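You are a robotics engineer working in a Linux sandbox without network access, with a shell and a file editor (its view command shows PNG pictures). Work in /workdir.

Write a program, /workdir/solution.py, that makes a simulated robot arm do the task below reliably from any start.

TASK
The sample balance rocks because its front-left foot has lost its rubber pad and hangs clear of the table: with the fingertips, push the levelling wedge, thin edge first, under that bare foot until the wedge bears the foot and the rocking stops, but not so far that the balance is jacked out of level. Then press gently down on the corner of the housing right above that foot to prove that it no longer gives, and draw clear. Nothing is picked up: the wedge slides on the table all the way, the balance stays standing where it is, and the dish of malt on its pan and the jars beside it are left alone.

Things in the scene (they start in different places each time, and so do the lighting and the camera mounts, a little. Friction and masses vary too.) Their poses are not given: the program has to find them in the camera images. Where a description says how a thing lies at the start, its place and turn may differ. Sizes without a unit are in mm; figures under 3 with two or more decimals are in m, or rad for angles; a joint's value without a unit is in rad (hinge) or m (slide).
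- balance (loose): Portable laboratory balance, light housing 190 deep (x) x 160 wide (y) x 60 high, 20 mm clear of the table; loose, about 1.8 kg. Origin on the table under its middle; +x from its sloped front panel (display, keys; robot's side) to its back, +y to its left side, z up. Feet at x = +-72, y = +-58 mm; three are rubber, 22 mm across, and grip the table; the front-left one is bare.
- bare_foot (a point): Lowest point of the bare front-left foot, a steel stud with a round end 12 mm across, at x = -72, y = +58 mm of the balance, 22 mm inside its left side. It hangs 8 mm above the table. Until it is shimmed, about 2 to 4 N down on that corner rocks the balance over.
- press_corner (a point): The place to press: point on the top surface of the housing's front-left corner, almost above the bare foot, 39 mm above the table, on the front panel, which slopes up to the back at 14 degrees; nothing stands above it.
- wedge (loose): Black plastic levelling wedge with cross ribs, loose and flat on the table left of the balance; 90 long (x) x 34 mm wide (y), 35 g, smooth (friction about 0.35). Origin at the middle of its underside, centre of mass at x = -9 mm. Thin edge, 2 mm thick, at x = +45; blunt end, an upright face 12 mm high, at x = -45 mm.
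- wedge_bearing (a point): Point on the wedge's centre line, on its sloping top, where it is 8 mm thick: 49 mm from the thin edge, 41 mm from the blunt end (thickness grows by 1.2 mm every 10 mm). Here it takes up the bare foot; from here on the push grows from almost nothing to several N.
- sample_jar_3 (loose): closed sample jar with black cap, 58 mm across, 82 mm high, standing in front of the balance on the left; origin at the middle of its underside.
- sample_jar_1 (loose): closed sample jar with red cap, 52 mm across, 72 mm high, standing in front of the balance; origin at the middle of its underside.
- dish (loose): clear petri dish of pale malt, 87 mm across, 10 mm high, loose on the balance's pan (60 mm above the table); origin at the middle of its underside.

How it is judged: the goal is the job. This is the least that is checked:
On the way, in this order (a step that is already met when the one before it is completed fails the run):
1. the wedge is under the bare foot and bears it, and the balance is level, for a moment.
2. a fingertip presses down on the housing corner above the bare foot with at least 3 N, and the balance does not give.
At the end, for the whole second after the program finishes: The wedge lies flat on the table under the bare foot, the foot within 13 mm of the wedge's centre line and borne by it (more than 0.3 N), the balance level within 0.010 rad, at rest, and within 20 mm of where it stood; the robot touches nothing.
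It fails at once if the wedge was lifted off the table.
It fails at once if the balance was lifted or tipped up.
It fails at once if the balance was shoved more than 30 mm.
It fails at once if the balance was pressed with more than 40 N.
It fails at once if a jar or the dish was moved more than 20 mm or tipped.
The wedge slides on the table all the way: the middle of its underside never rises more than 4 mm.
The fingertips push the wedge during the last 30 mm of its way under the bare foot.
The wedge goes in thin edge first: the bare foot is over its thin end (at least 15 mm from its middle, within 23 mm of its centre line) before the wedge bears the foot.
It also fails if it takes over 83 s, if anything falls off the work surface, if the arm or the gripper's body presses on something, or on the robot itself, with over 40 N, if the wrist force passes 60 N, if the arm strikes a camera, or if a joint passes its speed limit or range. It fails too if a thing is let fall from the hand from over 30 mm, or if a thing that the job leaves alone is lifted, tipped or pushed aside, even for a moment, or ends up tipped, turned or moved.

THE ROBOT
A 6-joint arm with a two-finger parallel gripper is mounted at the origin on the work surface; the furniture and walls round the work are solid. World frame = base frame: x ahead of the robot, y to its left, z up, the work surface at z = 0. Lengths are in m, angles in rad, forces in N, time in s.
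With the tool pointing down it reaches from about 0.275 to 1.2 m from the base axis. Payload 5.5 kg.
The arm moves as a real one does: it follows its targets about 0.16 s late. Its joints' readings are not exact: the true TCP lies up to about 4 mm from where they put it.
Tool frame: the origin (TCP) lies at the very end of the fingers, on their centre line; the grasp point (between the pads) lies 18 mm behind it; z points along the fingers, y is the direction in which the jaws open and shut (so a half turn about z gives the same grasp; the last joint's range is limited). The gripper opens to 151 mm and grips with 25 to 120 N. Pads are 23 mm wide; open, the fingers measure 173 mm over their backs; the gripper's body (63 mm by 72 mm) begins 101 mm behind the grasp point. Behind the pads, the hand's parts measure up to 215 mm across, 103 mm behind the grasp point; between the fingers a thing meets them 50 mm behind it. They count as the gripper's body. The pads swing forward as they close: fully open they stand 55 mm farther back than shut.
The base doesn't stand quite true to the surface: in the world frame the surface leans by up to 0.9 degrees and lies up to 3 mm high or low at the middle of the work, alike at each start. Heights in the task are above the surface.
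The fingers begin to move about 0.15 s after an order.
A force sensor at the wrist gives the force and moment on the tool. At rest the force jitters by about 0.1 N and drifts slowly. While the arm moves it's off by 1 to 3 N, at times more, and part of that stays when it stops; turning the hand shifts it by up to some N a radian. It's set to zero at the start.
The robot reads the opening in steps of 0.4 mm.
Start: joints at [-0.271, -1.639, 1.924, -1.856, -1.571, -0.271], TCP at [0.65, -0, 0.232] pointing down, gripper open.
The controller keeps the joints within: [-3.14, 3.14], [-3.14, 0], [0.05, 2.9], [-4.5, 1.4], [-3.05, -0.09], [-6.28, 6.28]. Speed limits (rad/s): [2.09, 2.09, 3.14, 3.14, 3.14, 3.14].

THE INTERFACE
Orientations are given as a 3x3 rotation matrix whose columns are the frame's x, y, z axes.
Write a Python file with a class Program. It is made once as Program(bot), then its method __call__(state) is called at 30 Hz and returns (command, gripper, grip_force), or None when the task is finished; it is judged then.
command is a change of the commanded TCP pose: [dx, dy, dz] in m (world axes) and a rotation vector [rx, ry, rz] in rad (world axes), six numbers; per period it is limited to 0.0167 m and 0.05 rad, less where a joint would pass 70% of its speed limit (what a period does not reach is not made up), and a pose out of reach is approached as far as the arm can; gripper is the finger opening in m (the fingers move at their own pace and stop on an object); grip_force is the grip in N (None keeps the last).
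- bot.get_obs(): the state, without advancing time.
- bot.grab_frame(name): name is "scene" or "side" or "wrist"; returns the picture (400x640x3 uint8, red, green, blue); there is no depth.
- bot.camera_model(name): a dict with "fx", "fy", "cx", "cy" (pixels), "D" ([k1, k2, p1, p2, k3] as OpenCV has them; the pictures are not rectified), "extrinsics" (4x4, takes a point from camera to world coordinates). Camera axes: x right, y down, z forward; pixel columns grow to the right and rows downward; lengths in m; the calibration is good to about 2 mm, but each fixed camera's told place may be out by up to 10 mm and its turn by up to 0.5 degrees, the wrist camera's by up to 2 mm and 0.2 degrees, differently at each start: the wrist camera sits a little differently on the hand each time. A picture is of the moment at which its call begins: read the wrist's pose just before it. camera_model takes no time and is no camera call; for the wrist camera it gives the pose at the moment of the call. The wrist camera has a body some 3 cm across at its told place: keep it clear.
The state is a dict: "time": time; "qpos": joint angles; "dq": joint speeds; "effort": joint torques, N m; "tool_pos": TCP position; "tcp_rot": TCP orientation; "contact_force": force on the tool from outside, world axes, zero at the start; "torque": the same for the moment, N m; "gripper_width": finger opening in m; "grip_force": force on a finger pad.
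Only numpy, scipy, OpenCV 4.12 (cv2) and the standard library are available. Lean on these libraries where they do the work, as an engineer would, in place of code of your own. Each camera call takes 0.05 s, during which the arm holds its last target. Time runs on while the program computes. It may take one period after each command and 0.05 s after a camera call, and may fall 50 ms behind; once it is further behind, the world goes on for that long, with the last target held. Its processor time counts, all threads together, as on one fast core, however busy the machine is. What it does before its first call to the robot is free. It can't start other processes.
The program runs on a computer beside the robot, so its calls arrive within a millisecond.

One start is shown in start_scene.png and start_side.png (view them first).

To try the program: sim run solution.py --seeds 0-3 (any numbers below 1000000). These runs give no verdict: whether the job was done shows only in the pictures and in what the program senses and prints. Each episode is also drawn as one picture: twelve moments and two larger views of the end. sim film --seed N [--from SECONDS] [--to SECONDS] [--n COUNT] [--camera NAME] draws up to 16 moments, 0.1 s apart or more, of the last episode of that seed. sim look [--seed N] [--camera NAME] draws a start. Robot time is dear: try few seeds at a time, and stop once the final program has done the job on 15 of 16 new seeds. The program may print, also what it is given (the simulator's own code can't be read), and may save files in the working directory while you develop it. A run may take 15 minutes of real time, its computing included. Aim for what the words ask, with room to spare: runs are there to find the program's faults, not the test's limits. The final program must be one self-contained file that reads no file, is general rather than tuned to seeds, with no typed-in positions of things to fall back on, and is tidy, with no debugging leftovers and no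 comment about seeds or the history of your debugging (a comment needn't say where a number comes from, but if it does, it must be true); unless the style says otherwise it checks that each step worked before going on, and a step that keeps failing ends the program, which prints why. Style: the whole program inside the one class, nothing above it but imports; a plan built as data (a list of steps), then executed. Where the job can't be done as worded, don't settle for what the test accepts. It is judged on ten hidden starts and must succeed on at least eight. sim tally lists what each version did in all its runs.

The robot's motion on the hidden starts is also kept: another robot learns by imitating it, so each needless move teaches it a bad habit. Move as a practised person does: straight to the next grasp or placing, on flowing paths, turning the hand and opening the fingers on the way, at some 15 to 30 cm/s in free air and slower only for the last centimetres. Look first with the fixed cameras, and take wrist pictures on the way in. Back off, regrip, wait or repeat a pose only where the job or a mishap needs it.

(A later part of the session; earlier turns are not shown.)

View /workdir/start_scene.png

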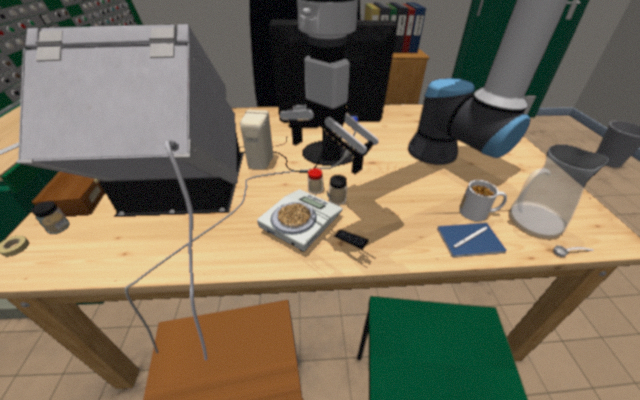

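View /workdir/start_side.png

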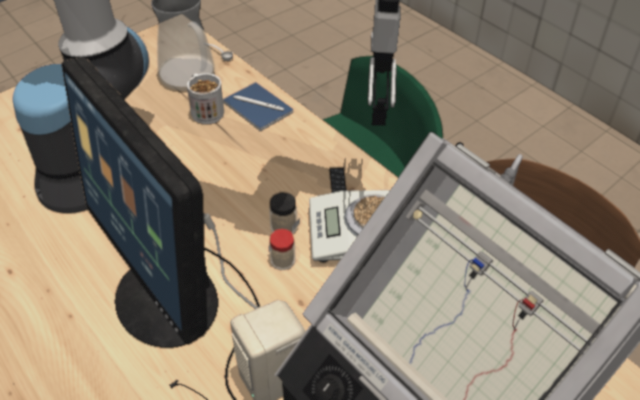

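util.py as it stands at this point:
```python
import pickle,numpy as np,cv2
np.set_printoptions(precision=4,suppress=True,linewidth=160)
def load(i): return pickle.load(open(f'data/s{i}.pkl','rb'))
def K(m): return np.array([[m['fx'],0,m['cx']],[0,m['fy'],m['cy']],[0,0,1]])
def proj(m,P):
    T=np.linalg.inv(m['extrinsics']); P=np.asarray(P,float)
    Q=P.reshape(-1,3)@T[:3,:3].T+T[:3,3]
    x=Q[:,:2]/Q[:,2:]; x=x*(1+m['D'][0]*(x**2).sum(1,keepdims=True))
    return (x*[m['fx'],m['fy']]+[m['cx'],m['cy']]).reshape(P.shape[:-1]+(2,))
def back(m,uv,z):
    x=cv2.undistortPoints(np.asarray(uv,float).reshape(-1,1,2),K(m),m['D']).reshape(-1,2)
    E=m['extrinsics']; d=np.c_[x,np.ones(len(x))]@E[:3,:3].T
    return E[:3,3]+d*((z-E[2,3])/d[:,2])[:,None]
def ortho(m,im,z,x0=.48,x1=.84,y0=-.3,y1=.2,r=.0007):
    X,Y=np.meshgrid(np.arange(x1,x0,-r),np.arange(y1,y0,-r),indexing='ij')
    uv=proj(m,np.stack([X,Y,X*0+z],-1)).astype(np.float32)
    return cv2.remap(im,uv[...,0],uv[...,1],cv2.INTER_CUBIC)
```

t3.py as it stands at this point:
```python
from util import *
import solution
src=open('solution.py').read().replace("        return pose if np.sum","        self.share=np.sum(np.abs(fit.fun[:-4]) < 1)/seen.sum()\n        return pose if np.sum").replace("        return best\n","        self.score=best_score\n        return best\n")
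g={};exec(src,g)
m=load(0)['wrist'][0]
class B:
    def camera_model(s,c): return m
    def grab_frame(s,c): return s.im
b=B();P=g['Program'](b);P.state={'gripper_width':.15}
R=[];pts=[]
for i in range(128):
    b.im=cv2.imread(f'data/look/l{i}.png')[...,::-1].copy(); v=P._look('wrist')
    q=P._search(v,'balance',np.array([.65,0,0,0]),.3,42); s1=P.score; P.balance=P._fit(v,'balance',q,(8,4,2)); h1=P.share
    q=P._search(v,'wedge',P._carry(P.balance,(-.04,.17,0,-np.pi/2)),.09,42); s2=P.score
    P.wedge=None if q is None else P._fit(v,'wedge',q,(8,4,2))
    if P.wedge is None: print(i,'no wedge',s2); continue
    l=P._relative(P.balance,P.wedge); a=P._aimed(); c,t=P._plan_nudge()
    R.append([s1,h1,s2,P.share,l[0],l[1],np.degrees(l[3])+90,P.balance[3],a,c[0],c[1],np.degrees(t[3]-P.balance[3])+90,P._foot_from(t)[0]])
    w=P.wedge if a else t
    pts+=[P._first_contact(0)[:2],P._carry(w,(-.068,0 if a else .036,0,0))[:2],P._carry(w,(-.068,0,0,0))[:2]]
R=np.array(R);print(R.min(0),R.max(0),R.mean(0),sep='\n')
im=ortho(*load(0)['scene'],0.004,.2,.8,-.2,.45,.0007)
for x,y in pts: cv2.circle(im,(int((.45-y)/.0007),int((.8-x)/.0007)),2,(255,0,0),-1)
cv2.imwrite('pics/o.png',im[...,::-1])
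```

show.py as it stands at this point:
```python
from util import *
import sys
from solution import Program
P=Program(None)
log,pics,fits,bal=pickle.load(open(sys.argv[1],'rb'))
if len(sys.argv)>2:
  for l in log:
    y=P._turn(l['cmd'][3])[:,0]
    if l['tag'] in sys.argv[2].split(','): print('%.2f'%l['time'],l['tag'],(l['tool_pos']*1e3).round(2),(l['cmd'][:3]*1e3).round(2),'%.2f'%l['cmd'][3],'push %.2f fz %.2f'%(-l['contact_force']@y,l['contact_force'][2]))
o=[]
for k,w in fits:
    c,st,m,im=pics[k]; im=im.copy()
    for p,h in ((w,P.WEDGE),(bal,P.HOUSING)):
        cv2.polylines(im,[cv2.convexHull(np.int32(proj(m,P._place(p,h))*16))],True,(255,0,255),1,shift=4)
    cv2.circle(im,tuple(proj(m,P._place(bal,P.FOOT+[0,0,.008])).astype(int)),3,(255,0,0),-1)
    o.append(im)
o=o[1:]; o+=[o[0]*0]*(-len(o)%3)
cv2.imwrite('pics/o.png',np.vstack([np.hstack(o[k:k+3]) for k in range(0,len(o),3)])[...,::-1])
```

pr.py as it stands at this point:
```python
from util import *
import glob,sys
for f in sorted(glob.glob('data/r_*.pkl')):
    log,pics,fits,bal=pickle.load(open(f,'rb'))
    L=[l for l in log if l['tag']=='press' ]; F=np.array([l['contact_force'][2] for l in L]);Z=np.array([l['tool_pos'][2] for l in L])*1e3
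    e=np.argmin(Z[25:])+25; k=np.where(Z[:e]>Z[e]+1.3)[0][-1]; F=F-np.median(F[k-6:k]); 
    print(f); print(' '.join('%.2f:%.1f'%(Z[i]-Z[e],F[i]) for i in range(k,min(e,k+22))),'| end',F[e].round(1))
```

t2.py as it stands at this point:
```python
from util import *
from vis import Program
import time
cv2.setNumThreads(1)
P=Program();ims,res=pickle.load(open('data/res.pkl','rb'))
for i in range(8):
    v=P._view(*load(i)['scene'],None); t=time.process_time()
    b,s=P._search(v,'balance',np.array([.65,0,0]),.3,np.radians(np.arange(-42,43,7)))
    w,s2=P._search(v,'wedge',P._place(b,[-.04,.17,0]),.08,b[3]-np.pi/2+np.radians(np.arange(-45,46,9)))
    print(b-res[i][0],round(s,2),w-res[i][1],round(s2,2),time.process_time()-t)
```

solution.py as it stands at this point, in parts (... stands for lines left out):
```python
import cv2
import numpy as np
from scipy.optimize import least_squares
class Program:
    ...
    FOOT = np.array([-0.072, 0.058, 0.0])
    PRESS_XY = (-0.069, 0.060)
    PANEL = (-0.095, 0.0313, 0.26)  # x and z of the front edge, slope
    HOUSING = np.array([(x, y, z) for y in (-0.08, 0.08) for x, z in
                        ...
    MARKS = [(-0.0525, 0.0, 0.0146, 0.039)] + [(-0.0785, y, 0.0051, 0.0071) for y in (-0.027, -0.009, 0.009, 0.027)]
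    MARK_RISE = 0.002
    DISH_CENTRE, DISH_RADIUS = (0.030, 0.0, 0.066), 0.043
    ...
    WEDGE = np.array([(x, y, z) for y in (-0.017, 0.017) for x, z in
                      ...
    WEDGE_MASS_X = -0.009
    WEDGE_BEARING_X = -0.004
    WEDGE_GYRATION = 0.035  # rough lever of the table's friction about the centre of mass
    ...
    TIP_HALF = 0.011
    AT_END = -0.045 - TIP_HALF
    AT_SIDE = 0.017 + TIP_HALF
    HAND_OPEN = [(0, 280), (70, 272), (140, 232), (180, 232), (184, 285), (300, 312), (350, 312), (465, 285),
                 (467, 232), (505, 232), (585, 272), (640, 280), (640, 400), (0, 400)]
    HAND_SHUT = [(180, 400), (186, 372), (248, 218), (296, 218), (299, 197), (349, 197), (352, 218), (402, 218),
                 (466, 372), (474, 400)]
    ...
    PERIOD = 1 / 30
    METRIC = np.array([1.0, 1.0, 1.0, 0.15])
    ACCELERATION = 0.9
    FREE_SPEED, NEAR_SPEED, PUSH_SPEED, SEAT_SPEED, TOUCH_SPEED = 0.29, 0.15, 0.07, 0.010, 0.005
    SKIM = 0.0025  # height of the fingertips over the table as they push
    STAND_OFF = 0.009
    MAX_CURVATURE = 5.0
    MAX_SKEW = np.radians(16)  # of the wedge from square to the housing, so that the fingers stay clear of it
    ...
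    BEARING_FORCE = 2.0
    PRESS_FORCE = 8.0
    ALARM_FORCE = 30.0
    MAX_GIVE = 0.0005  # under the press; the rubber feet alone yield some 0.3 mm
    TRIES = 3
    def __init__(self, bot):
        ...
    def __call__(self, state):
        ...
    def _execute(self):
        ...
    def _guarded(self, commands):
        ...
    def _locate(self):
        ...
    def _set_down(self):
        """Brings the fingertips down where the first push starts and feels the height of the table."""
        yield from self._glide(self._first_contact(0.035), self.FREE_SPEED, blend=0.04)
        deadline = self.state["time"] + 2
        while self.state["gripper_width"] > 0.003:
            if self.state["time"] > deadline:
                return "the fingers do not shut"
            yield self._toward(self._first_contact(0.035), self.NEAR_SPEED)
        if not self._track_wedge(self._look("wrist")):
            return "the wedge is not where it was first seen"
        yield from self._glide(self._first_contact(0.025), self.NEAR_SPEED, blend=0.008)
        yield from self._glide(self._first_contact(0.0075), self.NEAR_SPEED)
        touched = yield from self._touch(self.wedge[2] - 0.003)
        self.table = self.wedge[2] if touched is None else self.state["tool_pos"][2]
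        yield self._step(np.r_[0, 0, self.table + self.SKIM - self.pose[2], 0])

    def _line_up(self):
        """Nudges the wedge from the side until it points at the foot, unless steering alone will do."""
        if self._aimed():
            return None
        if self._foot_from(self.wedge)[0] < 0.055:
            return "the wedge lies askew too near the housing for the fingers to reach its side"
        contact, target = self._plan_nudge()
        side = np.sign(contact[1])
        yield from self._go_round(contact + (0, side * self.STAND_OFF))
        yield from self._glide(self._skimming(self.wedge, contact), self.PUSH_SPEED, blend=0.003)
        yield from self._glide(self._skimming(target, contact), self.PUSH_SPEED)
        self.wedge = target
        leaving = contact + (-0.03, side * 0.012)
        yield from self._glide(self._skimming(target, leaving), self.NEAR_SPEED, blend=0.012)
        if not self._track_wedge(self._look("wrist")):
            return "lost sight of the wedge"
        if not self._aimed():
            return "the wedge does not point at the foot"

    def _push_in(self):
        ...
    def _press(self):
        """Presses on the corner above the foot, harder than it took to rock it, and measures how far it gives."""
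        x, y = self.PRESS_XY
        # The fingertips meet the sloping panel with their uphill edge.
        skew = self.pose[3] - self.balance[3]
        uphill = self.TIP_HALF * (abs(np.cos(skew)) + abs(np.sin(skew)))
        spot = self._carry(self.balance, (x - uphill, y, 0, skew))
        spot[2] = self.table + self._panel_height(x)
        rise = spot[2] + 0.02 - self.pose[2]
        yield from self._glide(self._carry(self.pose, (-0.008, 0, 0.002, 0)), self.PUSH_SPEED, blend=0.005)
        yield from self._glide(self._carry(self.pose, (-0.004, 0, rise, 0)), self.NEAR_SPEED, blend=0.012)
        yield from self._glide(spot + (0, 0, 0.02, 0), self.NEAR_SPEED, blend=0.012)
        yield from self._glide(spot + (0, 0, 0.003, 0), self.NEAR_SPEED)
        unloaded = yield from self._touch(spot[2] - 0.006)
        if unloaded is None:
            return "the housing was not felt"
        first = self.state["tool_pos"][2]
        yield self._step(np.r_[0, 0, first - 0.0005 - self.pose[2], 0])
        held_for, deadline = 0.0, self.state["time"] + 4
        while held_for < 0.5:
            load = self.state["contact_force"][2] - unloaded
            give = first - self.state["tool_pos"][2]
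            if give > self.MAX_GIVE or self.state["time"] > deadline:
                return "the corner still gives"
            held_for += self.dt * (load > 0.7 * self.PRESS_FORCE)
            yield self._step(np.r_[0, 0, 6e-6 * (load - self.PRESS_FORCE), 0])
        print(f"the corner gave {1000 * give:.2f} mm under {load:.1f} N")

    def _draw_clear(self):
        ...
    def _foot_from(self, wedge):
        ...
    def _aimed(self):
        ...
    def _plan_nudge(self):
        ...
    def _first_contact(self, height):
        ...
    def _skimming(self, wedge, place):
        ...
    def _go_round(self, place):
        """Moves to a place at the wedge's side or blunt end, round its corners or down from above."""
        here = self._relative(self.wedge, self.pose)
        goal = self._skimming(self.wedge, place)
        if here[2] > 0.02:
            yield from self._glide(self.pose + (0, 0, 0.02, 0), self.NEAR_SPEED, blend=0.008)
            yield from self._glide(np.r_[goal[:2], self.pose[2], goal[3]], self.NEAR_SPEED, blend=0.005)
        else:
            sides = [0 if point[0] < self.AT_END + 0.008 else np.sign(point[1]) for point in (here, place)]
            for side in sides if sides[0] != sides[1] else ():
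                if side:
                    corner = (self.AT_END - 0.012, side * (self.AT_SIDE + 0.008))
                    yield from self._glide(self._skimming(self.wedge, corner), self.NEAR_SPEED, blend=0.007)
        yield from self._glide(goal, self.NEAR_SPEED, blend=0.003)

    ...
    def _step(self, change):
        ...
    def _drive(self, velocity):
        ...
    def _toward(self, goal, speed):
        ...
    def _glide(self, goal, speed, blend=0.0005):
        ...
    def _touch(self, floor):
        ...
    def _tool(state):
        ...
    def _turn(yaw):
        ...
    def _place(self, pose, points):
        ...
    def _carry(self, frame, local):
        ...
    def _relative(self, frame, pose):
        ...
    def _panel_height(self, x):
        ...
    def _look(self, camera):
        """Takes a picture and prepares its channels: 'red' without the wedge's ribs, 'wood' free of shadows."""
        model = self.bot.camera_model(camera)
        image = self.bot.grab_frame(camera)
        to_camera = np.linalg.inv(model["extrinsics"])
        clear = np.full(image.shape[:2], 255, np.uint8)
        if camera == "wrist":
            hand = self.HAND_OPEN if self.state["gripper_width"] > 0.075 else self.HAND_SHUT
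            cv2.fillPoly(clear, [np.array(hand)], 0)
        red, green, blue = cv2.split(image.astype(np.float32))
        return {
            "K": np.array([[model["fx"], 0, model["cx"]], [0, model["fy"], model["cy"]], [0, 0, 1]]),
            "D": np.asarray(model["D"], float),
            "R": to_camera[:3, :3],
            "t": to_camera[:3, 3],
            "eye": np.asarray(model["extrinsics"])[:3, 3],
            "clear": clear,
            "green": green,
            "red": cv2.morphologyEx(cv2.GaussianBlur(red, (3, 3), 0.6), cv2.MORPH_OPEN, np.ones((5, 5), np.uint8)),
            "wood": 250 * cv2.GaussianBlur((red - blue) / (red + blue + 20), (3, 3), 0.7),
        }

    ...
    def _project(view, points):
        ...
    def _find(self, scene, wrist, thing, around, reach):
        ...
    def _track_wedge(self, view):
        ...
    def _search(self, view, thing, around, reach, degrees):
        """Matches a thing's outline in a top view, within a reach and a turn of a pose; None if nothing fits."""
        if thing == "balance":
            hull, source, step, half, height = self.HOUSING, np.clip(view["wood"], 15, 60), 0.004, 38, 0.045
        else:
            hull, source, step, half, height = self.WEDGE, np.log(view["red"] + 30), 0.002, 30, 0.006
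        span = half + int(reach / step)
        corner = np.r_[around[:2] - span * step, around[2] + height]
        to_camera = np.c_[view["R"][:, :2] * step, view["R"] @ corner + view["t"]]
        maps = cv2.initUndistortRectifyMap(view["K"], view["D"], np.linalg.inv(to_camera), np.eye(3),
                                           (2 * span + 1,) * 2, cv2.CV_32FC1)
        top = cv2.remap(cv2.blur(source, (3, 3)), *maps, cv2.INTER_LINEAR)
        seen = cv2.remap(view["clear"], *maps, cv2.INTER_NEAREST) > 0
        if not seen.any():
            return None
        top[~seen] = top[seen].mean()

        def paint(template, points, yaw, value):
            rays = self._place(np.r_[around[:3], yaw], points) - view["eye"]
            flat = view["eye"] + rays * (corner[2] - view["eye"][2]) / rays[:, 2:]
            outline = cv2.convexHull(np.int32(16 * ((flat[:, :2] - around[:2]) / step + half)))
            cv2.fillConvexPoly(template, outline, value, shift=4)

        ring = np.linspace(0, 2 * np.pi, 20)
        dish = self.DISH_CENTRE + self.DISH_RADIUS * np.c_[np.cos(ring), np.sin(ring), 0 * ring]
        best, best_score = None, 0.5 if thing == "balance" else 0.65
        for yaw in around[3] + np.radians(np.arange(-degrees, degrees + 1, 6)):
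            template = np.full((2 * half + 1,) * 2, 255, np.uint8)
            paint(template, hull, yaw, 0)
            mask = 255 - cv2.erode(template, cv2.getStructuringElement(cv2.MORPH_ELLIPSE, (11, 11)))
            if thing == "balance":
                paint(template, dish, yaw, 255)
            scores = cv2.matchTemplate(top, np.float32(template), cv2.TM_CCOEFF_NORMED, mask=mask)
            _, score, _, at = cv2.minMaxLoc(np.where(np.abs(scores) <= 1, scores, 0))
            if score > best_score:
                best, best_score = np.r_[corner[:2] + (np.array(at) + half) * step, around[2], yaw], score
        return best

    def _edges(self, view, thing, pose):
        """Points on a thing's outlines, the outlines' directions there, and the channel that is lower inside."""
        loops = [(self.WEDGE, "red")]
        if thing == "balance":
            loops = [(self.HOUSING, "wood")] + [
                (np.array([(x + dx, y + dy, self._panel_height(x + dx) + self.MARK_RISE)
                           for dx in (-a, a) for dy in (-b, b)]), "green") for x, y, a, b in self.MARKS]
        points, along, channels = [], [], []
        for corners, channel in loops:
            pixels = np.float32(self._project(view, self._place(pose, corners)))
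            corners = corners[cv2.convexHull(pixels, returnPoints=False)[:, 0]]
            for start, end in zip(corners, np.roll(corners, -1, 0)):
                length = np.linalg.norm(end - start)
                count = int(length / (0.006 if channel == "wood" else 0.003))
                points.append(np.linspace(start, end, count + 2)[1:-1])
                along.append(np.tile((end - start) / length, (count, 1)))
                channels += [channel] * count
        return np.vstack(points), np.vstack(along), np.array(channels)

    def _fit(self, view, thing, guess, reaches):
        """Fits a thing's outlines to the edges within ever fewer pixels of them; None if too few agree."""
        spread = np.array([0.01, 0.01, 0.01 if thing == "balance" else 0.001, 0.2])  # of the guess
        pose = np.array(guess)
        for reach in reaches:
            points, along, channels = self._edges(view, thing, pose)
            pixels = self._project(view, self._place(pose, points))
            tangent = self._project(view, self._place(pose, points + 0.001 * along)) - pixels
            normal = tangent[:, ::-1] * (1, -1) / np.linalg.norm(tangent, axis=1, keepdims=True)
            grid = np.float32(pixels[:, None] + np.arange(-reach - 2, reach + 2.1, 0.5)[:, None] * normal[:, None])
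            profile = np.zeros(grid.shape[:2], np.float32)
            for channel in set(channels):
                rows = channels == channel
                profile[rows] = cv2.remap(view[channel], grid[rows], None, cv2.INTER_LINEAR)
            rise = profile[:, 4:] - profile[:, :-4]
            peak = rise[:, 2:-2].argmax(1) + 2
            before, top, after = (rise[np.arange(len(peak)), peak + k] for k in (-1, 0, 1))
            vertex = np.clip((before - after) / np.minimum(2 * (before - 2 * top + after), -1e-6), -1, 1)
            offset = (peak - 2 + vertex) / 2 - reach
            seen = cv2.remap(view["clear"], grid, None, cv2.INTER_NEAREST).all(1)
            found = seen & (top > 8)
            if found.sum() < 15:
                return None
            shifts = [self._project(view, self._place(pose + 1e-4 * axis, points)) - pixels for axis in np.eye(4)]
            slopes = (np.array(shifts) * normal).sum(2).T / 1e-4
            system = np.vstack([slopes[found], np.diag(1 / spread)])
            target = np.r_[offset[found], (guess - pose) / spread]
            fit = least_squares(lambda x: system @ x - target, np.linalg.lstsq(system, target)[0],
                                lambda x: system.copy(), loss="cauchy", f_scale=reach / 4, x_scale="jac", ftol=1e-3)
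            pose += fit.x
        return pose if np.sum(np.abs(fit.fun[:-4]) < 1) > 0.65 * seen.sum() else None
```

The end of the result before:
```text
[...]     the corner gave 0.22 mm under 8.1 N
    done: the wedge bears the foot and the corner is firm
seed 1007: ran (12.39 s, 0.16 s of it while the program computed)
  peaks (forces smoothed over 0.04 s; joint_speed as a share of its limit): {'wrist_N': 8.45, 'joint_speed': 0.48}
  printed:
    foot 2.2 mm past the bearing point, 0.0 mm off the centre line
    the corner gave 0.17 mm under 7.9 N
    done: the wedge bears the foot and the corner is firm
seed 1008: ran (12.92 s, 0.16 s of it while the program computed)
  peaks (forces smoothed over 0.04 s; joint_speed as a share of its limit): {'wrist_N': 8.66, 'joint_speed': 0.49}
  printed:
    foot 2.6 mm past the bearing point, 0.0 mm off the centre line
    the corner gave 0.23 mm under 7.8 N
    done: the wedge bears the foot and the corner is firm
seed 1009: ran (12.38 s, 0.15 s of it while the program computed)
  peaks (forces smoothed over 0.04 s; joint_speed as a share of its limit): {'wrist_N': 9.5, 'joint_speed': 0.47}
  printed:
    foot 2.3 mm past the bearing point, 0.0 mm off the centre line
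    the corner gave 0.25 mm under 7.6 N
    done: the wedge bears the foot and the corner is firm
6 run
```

```bash
cd /workdir; sim run solution.py --seeds 1010-1015 | grep -v drawn; sim tally | tail -20; python3 - <<'E'
import cv2,glob,numpy as np
o=[]
for s in range(1000,1016):
    im=cv2.imread(glob.glob(f'pics/film_*_{s}.png')[0])[675:975,20:480].copy(); cv2.putText(im,str(s),(5,290),0,.8,(255,0,255),2); o.append(im)
cv2.imwrite('pics/o.png',np.vstack([np.hstack(o[k:k+4]) for k in range(0,16,4)]))
E
```

View /workdir/pics/o.png

```text
seed 1010: ran (11.78 s, 0.15 s of it while the program computed)
  peaks (forces smoothed over 0.04 s; joint_speed as a share of its limit): {'wrist_N': 11.34, 'joint_speed': 0.39}
  printed:
    foot 0.2 mm past the bearing point, 0.0 mm off the centre line
    the corner gave 0.16 mm under 8.2 N
    done: the wedge bears the foot and the corner is firm
seed 1011: ran (11.96 s, 0.16 s of it while the program computed)
  peaks (forces smoothed over 0.04 s; joint_speed as a share of its limit): {'wrist_N': 8.62, 'joint_speed': 0.36}
  printed:
    foot 0.9 mm past the bearing point, 0.0 mm off the centre line
    the corner gave 0.27 mm under 7.9 N
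    done: the wedge bears the foot and the corner is firm
seed 1012: ran (12.77 s, 0.14 s of it while the program computed)
  peaks (forces smoothed over 0.04 s; joint_speed as a share of its limit): {'wrist_N': 9.34, 'joint_speed': 0.49}
  printed:
    foot 3.6 mm past the bearing point, 0.1 mm off the centre line
    the corner gave 0.21 mm under 7.7 N
    done: the wedge bears the foot and the corner is firm
seed 1013: ran (14.28 s, 0.15 s of it while the program computed)
  peaks (forces smoothed over 0.04 s; joint_speed as a share of its limit): {'wrist_N': 9.87, 'joint_speed': 0.43}
  printed:
    push in: lost sight of the wedge
    push in: lost sight of the wedge
    foot 1.7 mm past the bearing point, 0.7 mm off the centre line
    the corner gave 0.20 mm under 8.0 N
    done: the wedge bears the foot and the corner is firm
seed 1014: ran (11.83 s, 0.17 s of it while the program computed)
  peaks (forces smoothed over 0.04 s; joint_speed as a share of its limit): {'wrist_N': 11.79, 'joint_speed': 0.36}
  printed:
    foot 1.6 mm past the bearing point, 0.0 mm off the centre line
    the corner gave 0.16 mm under 8.0 N
    done: the wedge bears the foot and the corner is firm
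seed 1015: ran (11.82 s, 0.19 s of it while the program computed)
  peaks (forces smoothed over 0.04 s; joint_speed as a share of its limit): {'wrist_N': 8.63, 'joint_speed': 0.47}
  printed:
    foot 0.9 mm past the bearing point, 0.0 mm off the centre line
    the corner gave 0.22 mm under 7.8 N
    done: the wedge bears the foot and the corner is firm
6 run
version 1, probe.py: 8 runs, on seeds 0-7; peak wrist force 0 N, highest fall 0 mm, largest shift of a thing to be left alone 0 mm
version 2, ex1.py: 1 runs, on seeds 0; peak wrist force 61 N, highest fall 0 mm, largest shift of a thing to be left alone 0 mm
version 3, ex1.py: 1 runs, on seeds 0; peak wrist force 7 N, highest fall 0 mm, largest shift of a thing to be left alone 0 mm
version 4, dev.py: 1 runs, on seeds 0; peak wrist force 8 N, highest fall 0 mm, largest shift of a thing to be left alone 0 mm
version 5, dev.py: 4 runs, on seeds 1-4; peak wrist force 15 N, highest fall 0 mm, largest shift of a thing to be left alone 0 mm
version 6, dev.py: 1 runs, on seeds 115; peak wrist force 14 N, highest fall 0 mm, largest shift of a thing to be left alone 0 mm
version 7, inj.py: 1 runs, on seeds 0; peak wrist force 8 N, highest fall 0 mm, largest shift of a thing to be left alone 0 mm
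version 8, inj.py: 1 runs, on seeds 0; peak wrist force 9 N, highest fall 0 mm, largest shift of a thing to be left alone 1 mm
version 9, solution.py as it stands: 16 runs, on seeds 1000-1015; peak wrist force 12 N, highest fall 0 mm, largest shift of a thing to be left alone 0 mm
```

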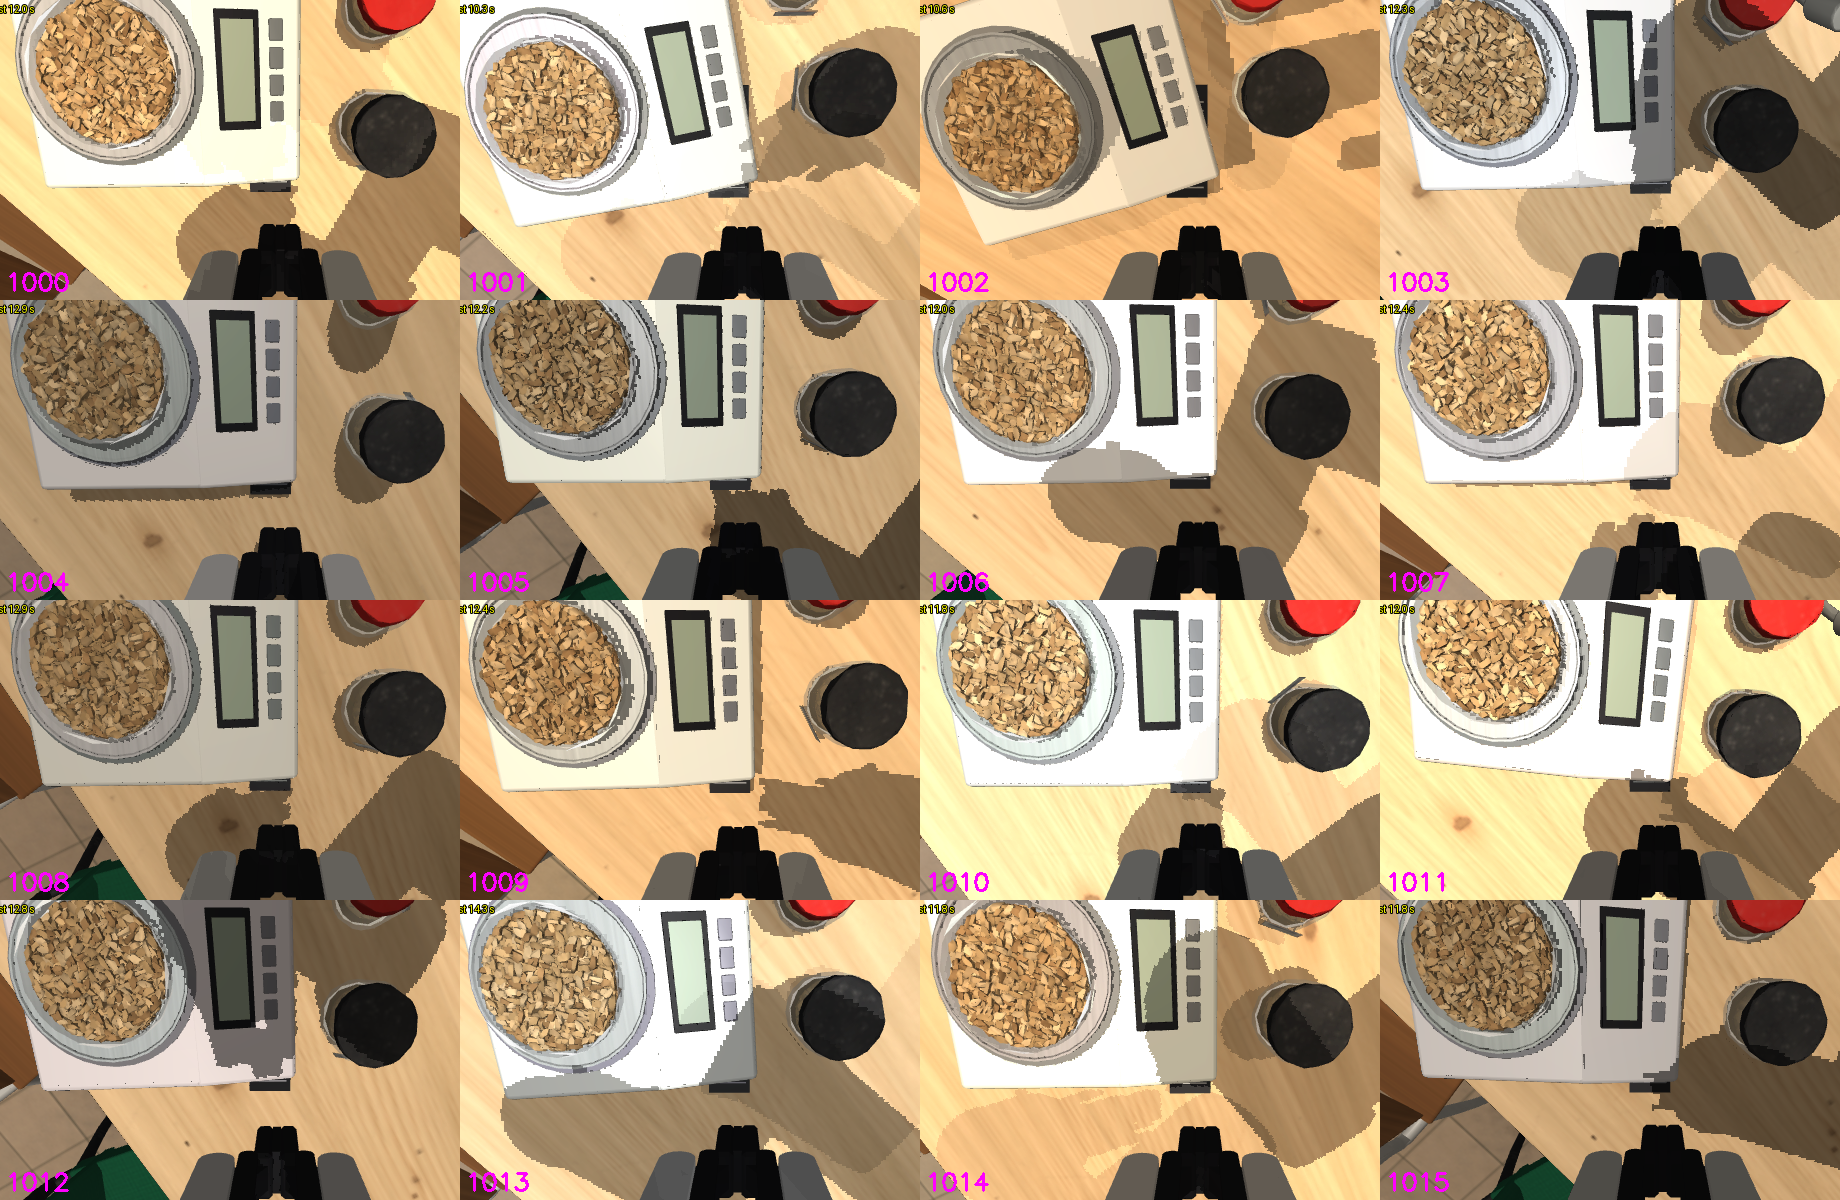

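```bash
cd /workdir; sim film --seed 1013 --from 4.5 --to 9 --n 12 --camera wrist
```

```text
picture: /workdir/pics/part_1_1013.png
```

View /workdir/pics/part_1_1013.png

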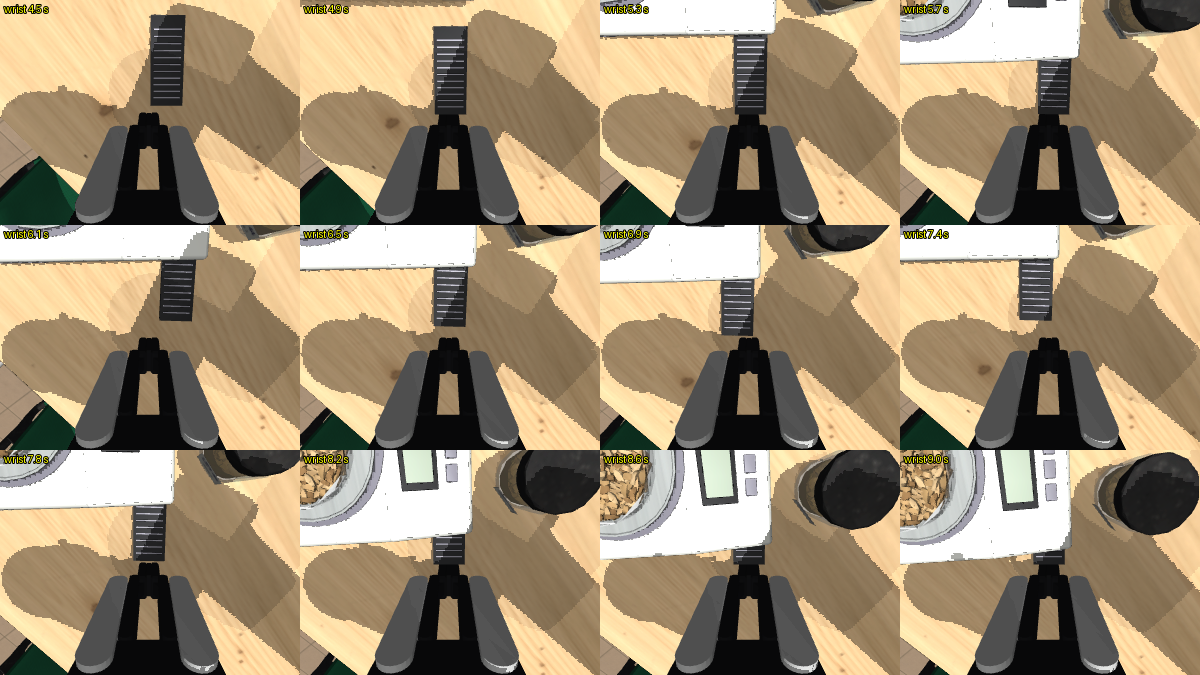

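```bash
cd /workdir; cat solution.py devtail.txt > dev.py; sim run dev.py --seeds 1013
```

```text
seed 1013: ran (17.05 s, 0.17 s of it while the program computed)
  peaks (forces smoothed over 0.04 s; joint_speed as a share of its limit): {'wrist_N': 9.42, 'joint_speed': 0.47}
  printed:
     0.13 locate   foot [ 89.4 -48. ] skew 2.9 wz 2.0 bz 3.9 tz 232.0
          track True [-1.1  1.7  0.1] -0.0
     2.82 set down foot [ 90.5 -49.6] skew 2.9 wz 2.1 bz 3.9 tz 5.3
          track True [-1.   2.2  0.3] 0.8
     3.88 line up  foot [92.8 -3.5] skew 0.8 wz 2.4 bz 3.9 tz 7.9
          track True [ 1.  -0.5  2.9] 0.0
          track False [0. 0. 0.] 0.0
     5.48 push in  foot [49.6 -0.5] skew -0.9 wz 2.4 bz 3.9 tz 7.9
    push in: lost sight of the wedge
     5.48 line up  foot [49.6 -0.5] skew -0.9 wz 2.4 bz 3.9 tz 7.9
          track False [0. 0. 0.] 0.0
     6.60 push in  foot [50.1 -1.1] skew -1.0 wz 2.4 bz 3.9 tz 7.9
    push in: lost sight of the wedge
     6.60 line up  foot [50.1 -1.1] skew -1.0 wz 2.4 bz 3.9 tz 7.9
          track True [12.6  1.   9.7] -1.3
    foot 1.7 mm past the bearing point, 0.7 mm off the centre line
     9.83 push in  foot [-5.7 -0.7] skew -5.0 wz 2.3 bz 3.9 tz 7.8
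    the corner gave 0.20 mm under 7.9 N
    12.30 press    foot [-5.7 -0.7] skew -5.0 wz 2.3 bz 3.9 tz 43.6
    13.00 draw clear foot [-5.7 -0.7] skew -5.0 wz 2.3 bz 3.9 tz 120.8
    done: the wedge bears the foot and the corner is firm
    end time 13.0
          track True [ 0.3 -1.5  0.1] 2.0
    INSPECT balance moved [ 1.2  1.   1.3 -0.1] foot [-7.1  2.2]
    data/r_14148202.pkl
seed 1013 drawn, picture: /workdir/pics/film_35_1013.png
1 run
```

```bash
cd /workdir; python3 - <<'E'
from util import *
from solution import Program
log,pics,fits,bal=pickle.load(open('data/r_14148202.pkl','rb'))
class B:
    def camera_model(s,c): return s.m
    def grab_frame(s,c): return s.im
b=B();P=Program(b);P.state={'gripper_width':0}
o=[]
for k,w in fits[2:6]:
    c,st,b.m,b.im=pics[k]; v=P._look('wrist')
    a=b.im.copy(); cv2.polylines(a,[cv2.convexHull(np.int32(proj(b.m,P._place(w,P.WEDGE))*16))],True,(255,0,255),1,shift=4)
    o.append(np.vstack([x[30:220,260:390] for x in (b.im,np.dstack([v['red'].astype(np.uint8)]*3),a)]))
cv2.imwrite('pics/o.png',cv2.resize(np.hstack(o),None,fx=2.6,fy=2.6,interpolation=cv2.INTER_NEAREST)[...,::-1])
E
```

View /workdir/pics/o.png

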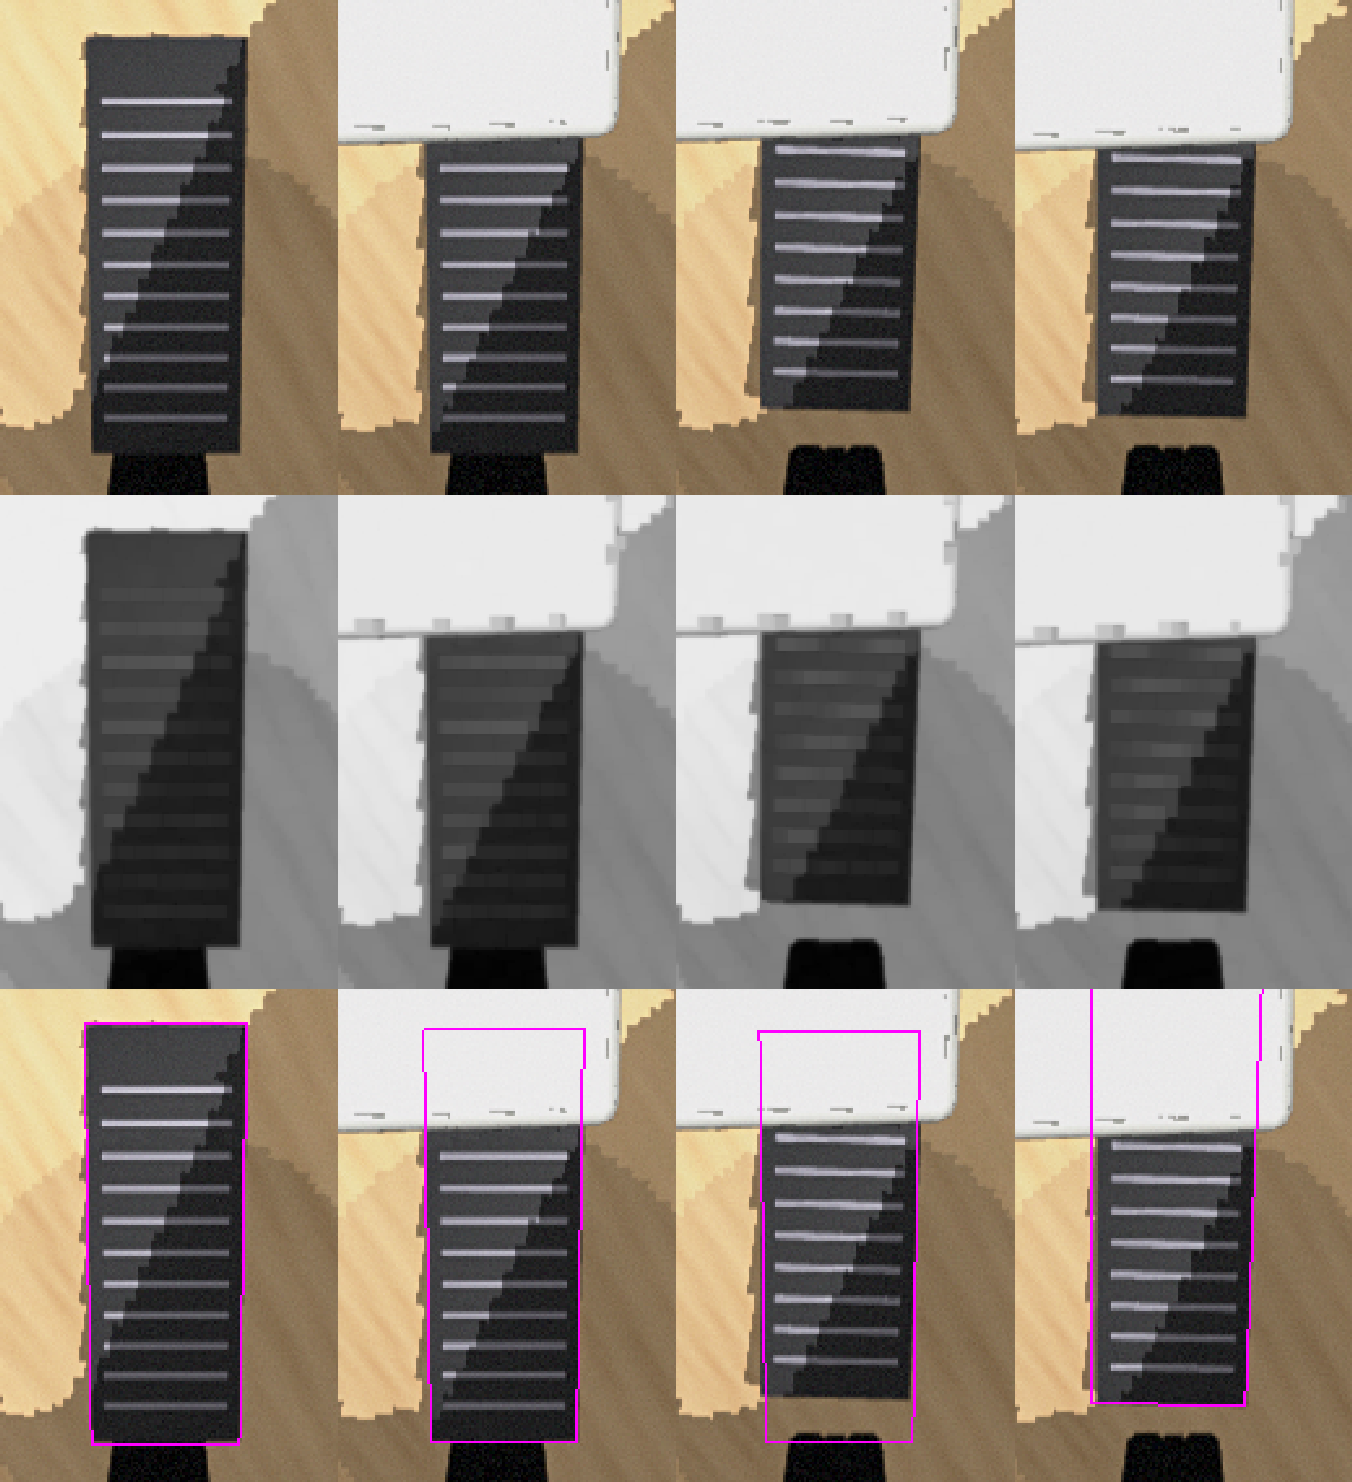

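```bash
cd /workdir; cp solution.py old.py; python3 - <<'E'
s=open('/workdir/solution.py').read()
def rep(a,b):
    global s
    assert s.count(a)==1,a
    s=s.replace(a,b)
rep('''        """Takes a picture and prepares its channels: 'red' without the wedge's ribs, 'wood' free of shadows."""
''','''        """Takes a picture and prepares the channels in which edges are sought.

        'wood' is the warmth of the colour, which shadows hardly change. 'ground' adds the brightness to it
        and has the ribs wiped out, so that the wedge is an even patch, lower than the table in light or shade.
        """
''')
rep('''        return {
            "K"''','''        wood = 250 * cv2.GaussianBlur((red - blue) / (red + blue + 20), (3, 3), 0.7)
        unribbed = cv2.morphologyEx(cv2.GaussianBlur(red, (3, 3), 0.6), cv2.MORPH_OPEN, np.ones((5, 5), np.uint8))
        return {
            "K"''')
a=s.index('            "red": cv2.morph'); b=s.index('        }\n',a)
s=s[:a]+'''            "wood": wood,
            "ground": wood + 60 * np.log(unribbed + 20),
'''+s[b:]
rep('np.log(view["red"] + 30)','view["ground"]')
rep('(self.WEDGE, "red")','(self.WEDGE, "ground")')
rep('else 0.001, 0.2]','else 0.0002, 0.2]')
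rep('np.abs(fit.fun[:-4]) < 1)','np.abs(fit.fun[:-4]) < 1.5)')
rep('''self.state["tool_pos"][2]
        yield self._step(np.r_[0, 0, self.table''','''self.state["tool_pos"][2]
        self.wedge[2] = self.table
        yield self._step(np.r_[0, 0, self.table''')
rep('''                if not self._track_wedge(self._look("wrist")):
                    return "lost sight of the wedge"
                seen = self._relative(tool, self.wedge)
                if abs(seen[0] - held[0]) > 0.015 or abs(seen[1]) > 0.012 or abs(seen[3]) > 0.2:
''','''                self._track_wedge(self._look("wrist"))  # if it shows nothing, the push goes on as last aimed
                seen = self._relative(tool, self.wedge)
                if abs(seen[0] - held[0]) > 0.015 or abs(seen[1]) > 0.012 or abs(seen[3]) > 0.2:
                    yield from self._glide(self._carry(self.pose, (-0.015, 0, 0, 0)), self.PUSH_SPEED)
                    self._track_wedge(self._look("wrist"))
''')
rep('''            sides = [0 if point[0] < self.AT_END + 0.008 else np.sign(point[1]) for point in (here, place)]
''','''            sides = [np.sign(y) if abs(y) > 0.02 and x > self.AT_END - self.STAND_OFF else 0
                     for x, y in (here[:2], place)]
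''')
open('/workdir/solution.py','w').write(s)
E
cat > t4.py <<'E'
from util import *
import glob,old,solution
class B:
    def camera_model(s,c): return s.m
    def grab_frame(s,c): return s.im
b=B()
for mod in (old,solution):
    P=mod.Program(b);P.state={'gripper_width':0};rng=np.random.default_rng(0);E=[];bad=0
    for f in sorted(glob.glob('data/r_*.pkl')):
        log,pics,fits,P.balance=pickle.load(open(f,'rb'))
        tz=[l for l in log if l['tag']=='push in'][0]['cmd'][2]-.0025
        first=True
        for n,(k,w) in enumerate(fits[:-1]):
            c,st,b.m,b.im=pics[k]
            if st['gripper_width']>.05: continue
            if '14148202' in f and n>3: continue
            w=w.copy()
            if not first and mod is solution: w[2]=tz
            first=False; R=[]
            for t in range(8):
                P.wedge=P._carry(w,np.r_[rng.uniform(-.005,.005,2),0,rng.uniform(-.06,.06)])
                if P._track_wedge(P._look('wrist')): R.append(P._relative(w,P.wedge))
                else: bad+=1
            E+=R
    E=np.abs(E)*[1e3,1e3,1e3,57.3];print(mod.__name__,len(E),'lost',bad,np.percentile(E,[50,95,100],axis=0).round(1).tolist())
P=solution.Program(b);ims,res=pickle.load(open('data/res.pkl','rb'))
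E
python3 t4.py; sed -i 's/return pose if np.sum(np.abs(fit.fun\[:-4\]) < 1)/XX/; s/fun\[:-4\]) < 1)/fun[:-4]) < 1.5)/' t3.py; python3 t3.py
python3 - <<'E'
from util import *
import solution,glob
class B:
    def camera_model(s,c): return s.d[c][0]
    def grab_frame(s,c): return s.d[c][1]
b=B();P=solution.Program(b);P.state={'gripper_width':.15}
D=[load(i) for i in range(8)]+[{p[0]:p[2:] for p in pickle.load(open(f,'rb'))[1][:2]} for f in ('data/r_13811852.pkl','data/r_14148202.pkl')]
for b.d in D:
    s,w=P._look('scene'),P._look('wrist'); rb,bal=P._find(s,w,'balance',np.array([.65,0,0,0]),.3); rw,we=P._find(s,w,'wedge',P._carry(bal,(-.04,.17,0,-np.pi/2)),.09)
    print(rw+np.r_[(bal-rb)[:2],0,0],we)
E
```

```text
old 282 lost 6 [[0.0, 0.0, 0.1, 0.0], [3.1, 0.0, 0.2, 0.1], [52.9, 0.4, 6.6, 0.1]]
solution 288 lost 0 [[0.2, 0.0, 0.0, 0.1], [39.0, 0.7, 5.9, 0.5], [66.5, 0.7, 7.3, 0.6]]
15 no wedge 0.65
[  0.7115   0.9637   0.7759   0.7176  -0.0601   0.1442 -19.6166   0.0054   0.      -0.0265   0.028    0.       0.08  ]
[ 0.9559  1.      0.9345  1.     -0.0157  0.169  20.0223  0.3463  1.      0.001   0.028   6.4     0.1159]
[ 0.876   0.9919  0.8976  0.9627 -0.0372  0.1562  1.6391  0.1695  0.1496 -0.0084  0.028   0.5165  0.0975]
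[ 0.653   0.0273  0.0034 -1.4596] [ 0.6533  0.0294  0.0034 -1.3959]
[ 0.5372  0.1327  0.004  -1.2403] [ 0.5316  0.1302  0.004  -1.2891]
[ 0.6099 -0.0392  0.0032 -1.8552] [ 0.6101 -0.0325  0.0032 -1.8519]
[ 0.5407 -0.0413  0.0036 -1.6814] [ 0.5385 -0.0413  0.0035 -1.6057]
[ 0.619   0.0003  0.001  -1.7502] [ 0.6177 -0.0007  0.0009 -1.7698]
[ 0.5638  0.0935  0.0025 -1.7869] [ 0.5638  0.0887  0.0025 -1.7874]
[ 0.5431  0.0856  0.0043 -1.5438] [ 0.5406  0.0844  0.0043 -1.5462]
[ 0.5817  0.0305  0.0042 -1.2801] [ 0.5806  0.0308  0.0042 -1.2606]
[ 0.4255  0.0755 -0.0002 -1.2852] None
[ 0.5972 -0.0267  0.0039 -1.3122] [ 0.5961 -0.032   0.0038 -1.3619]
```

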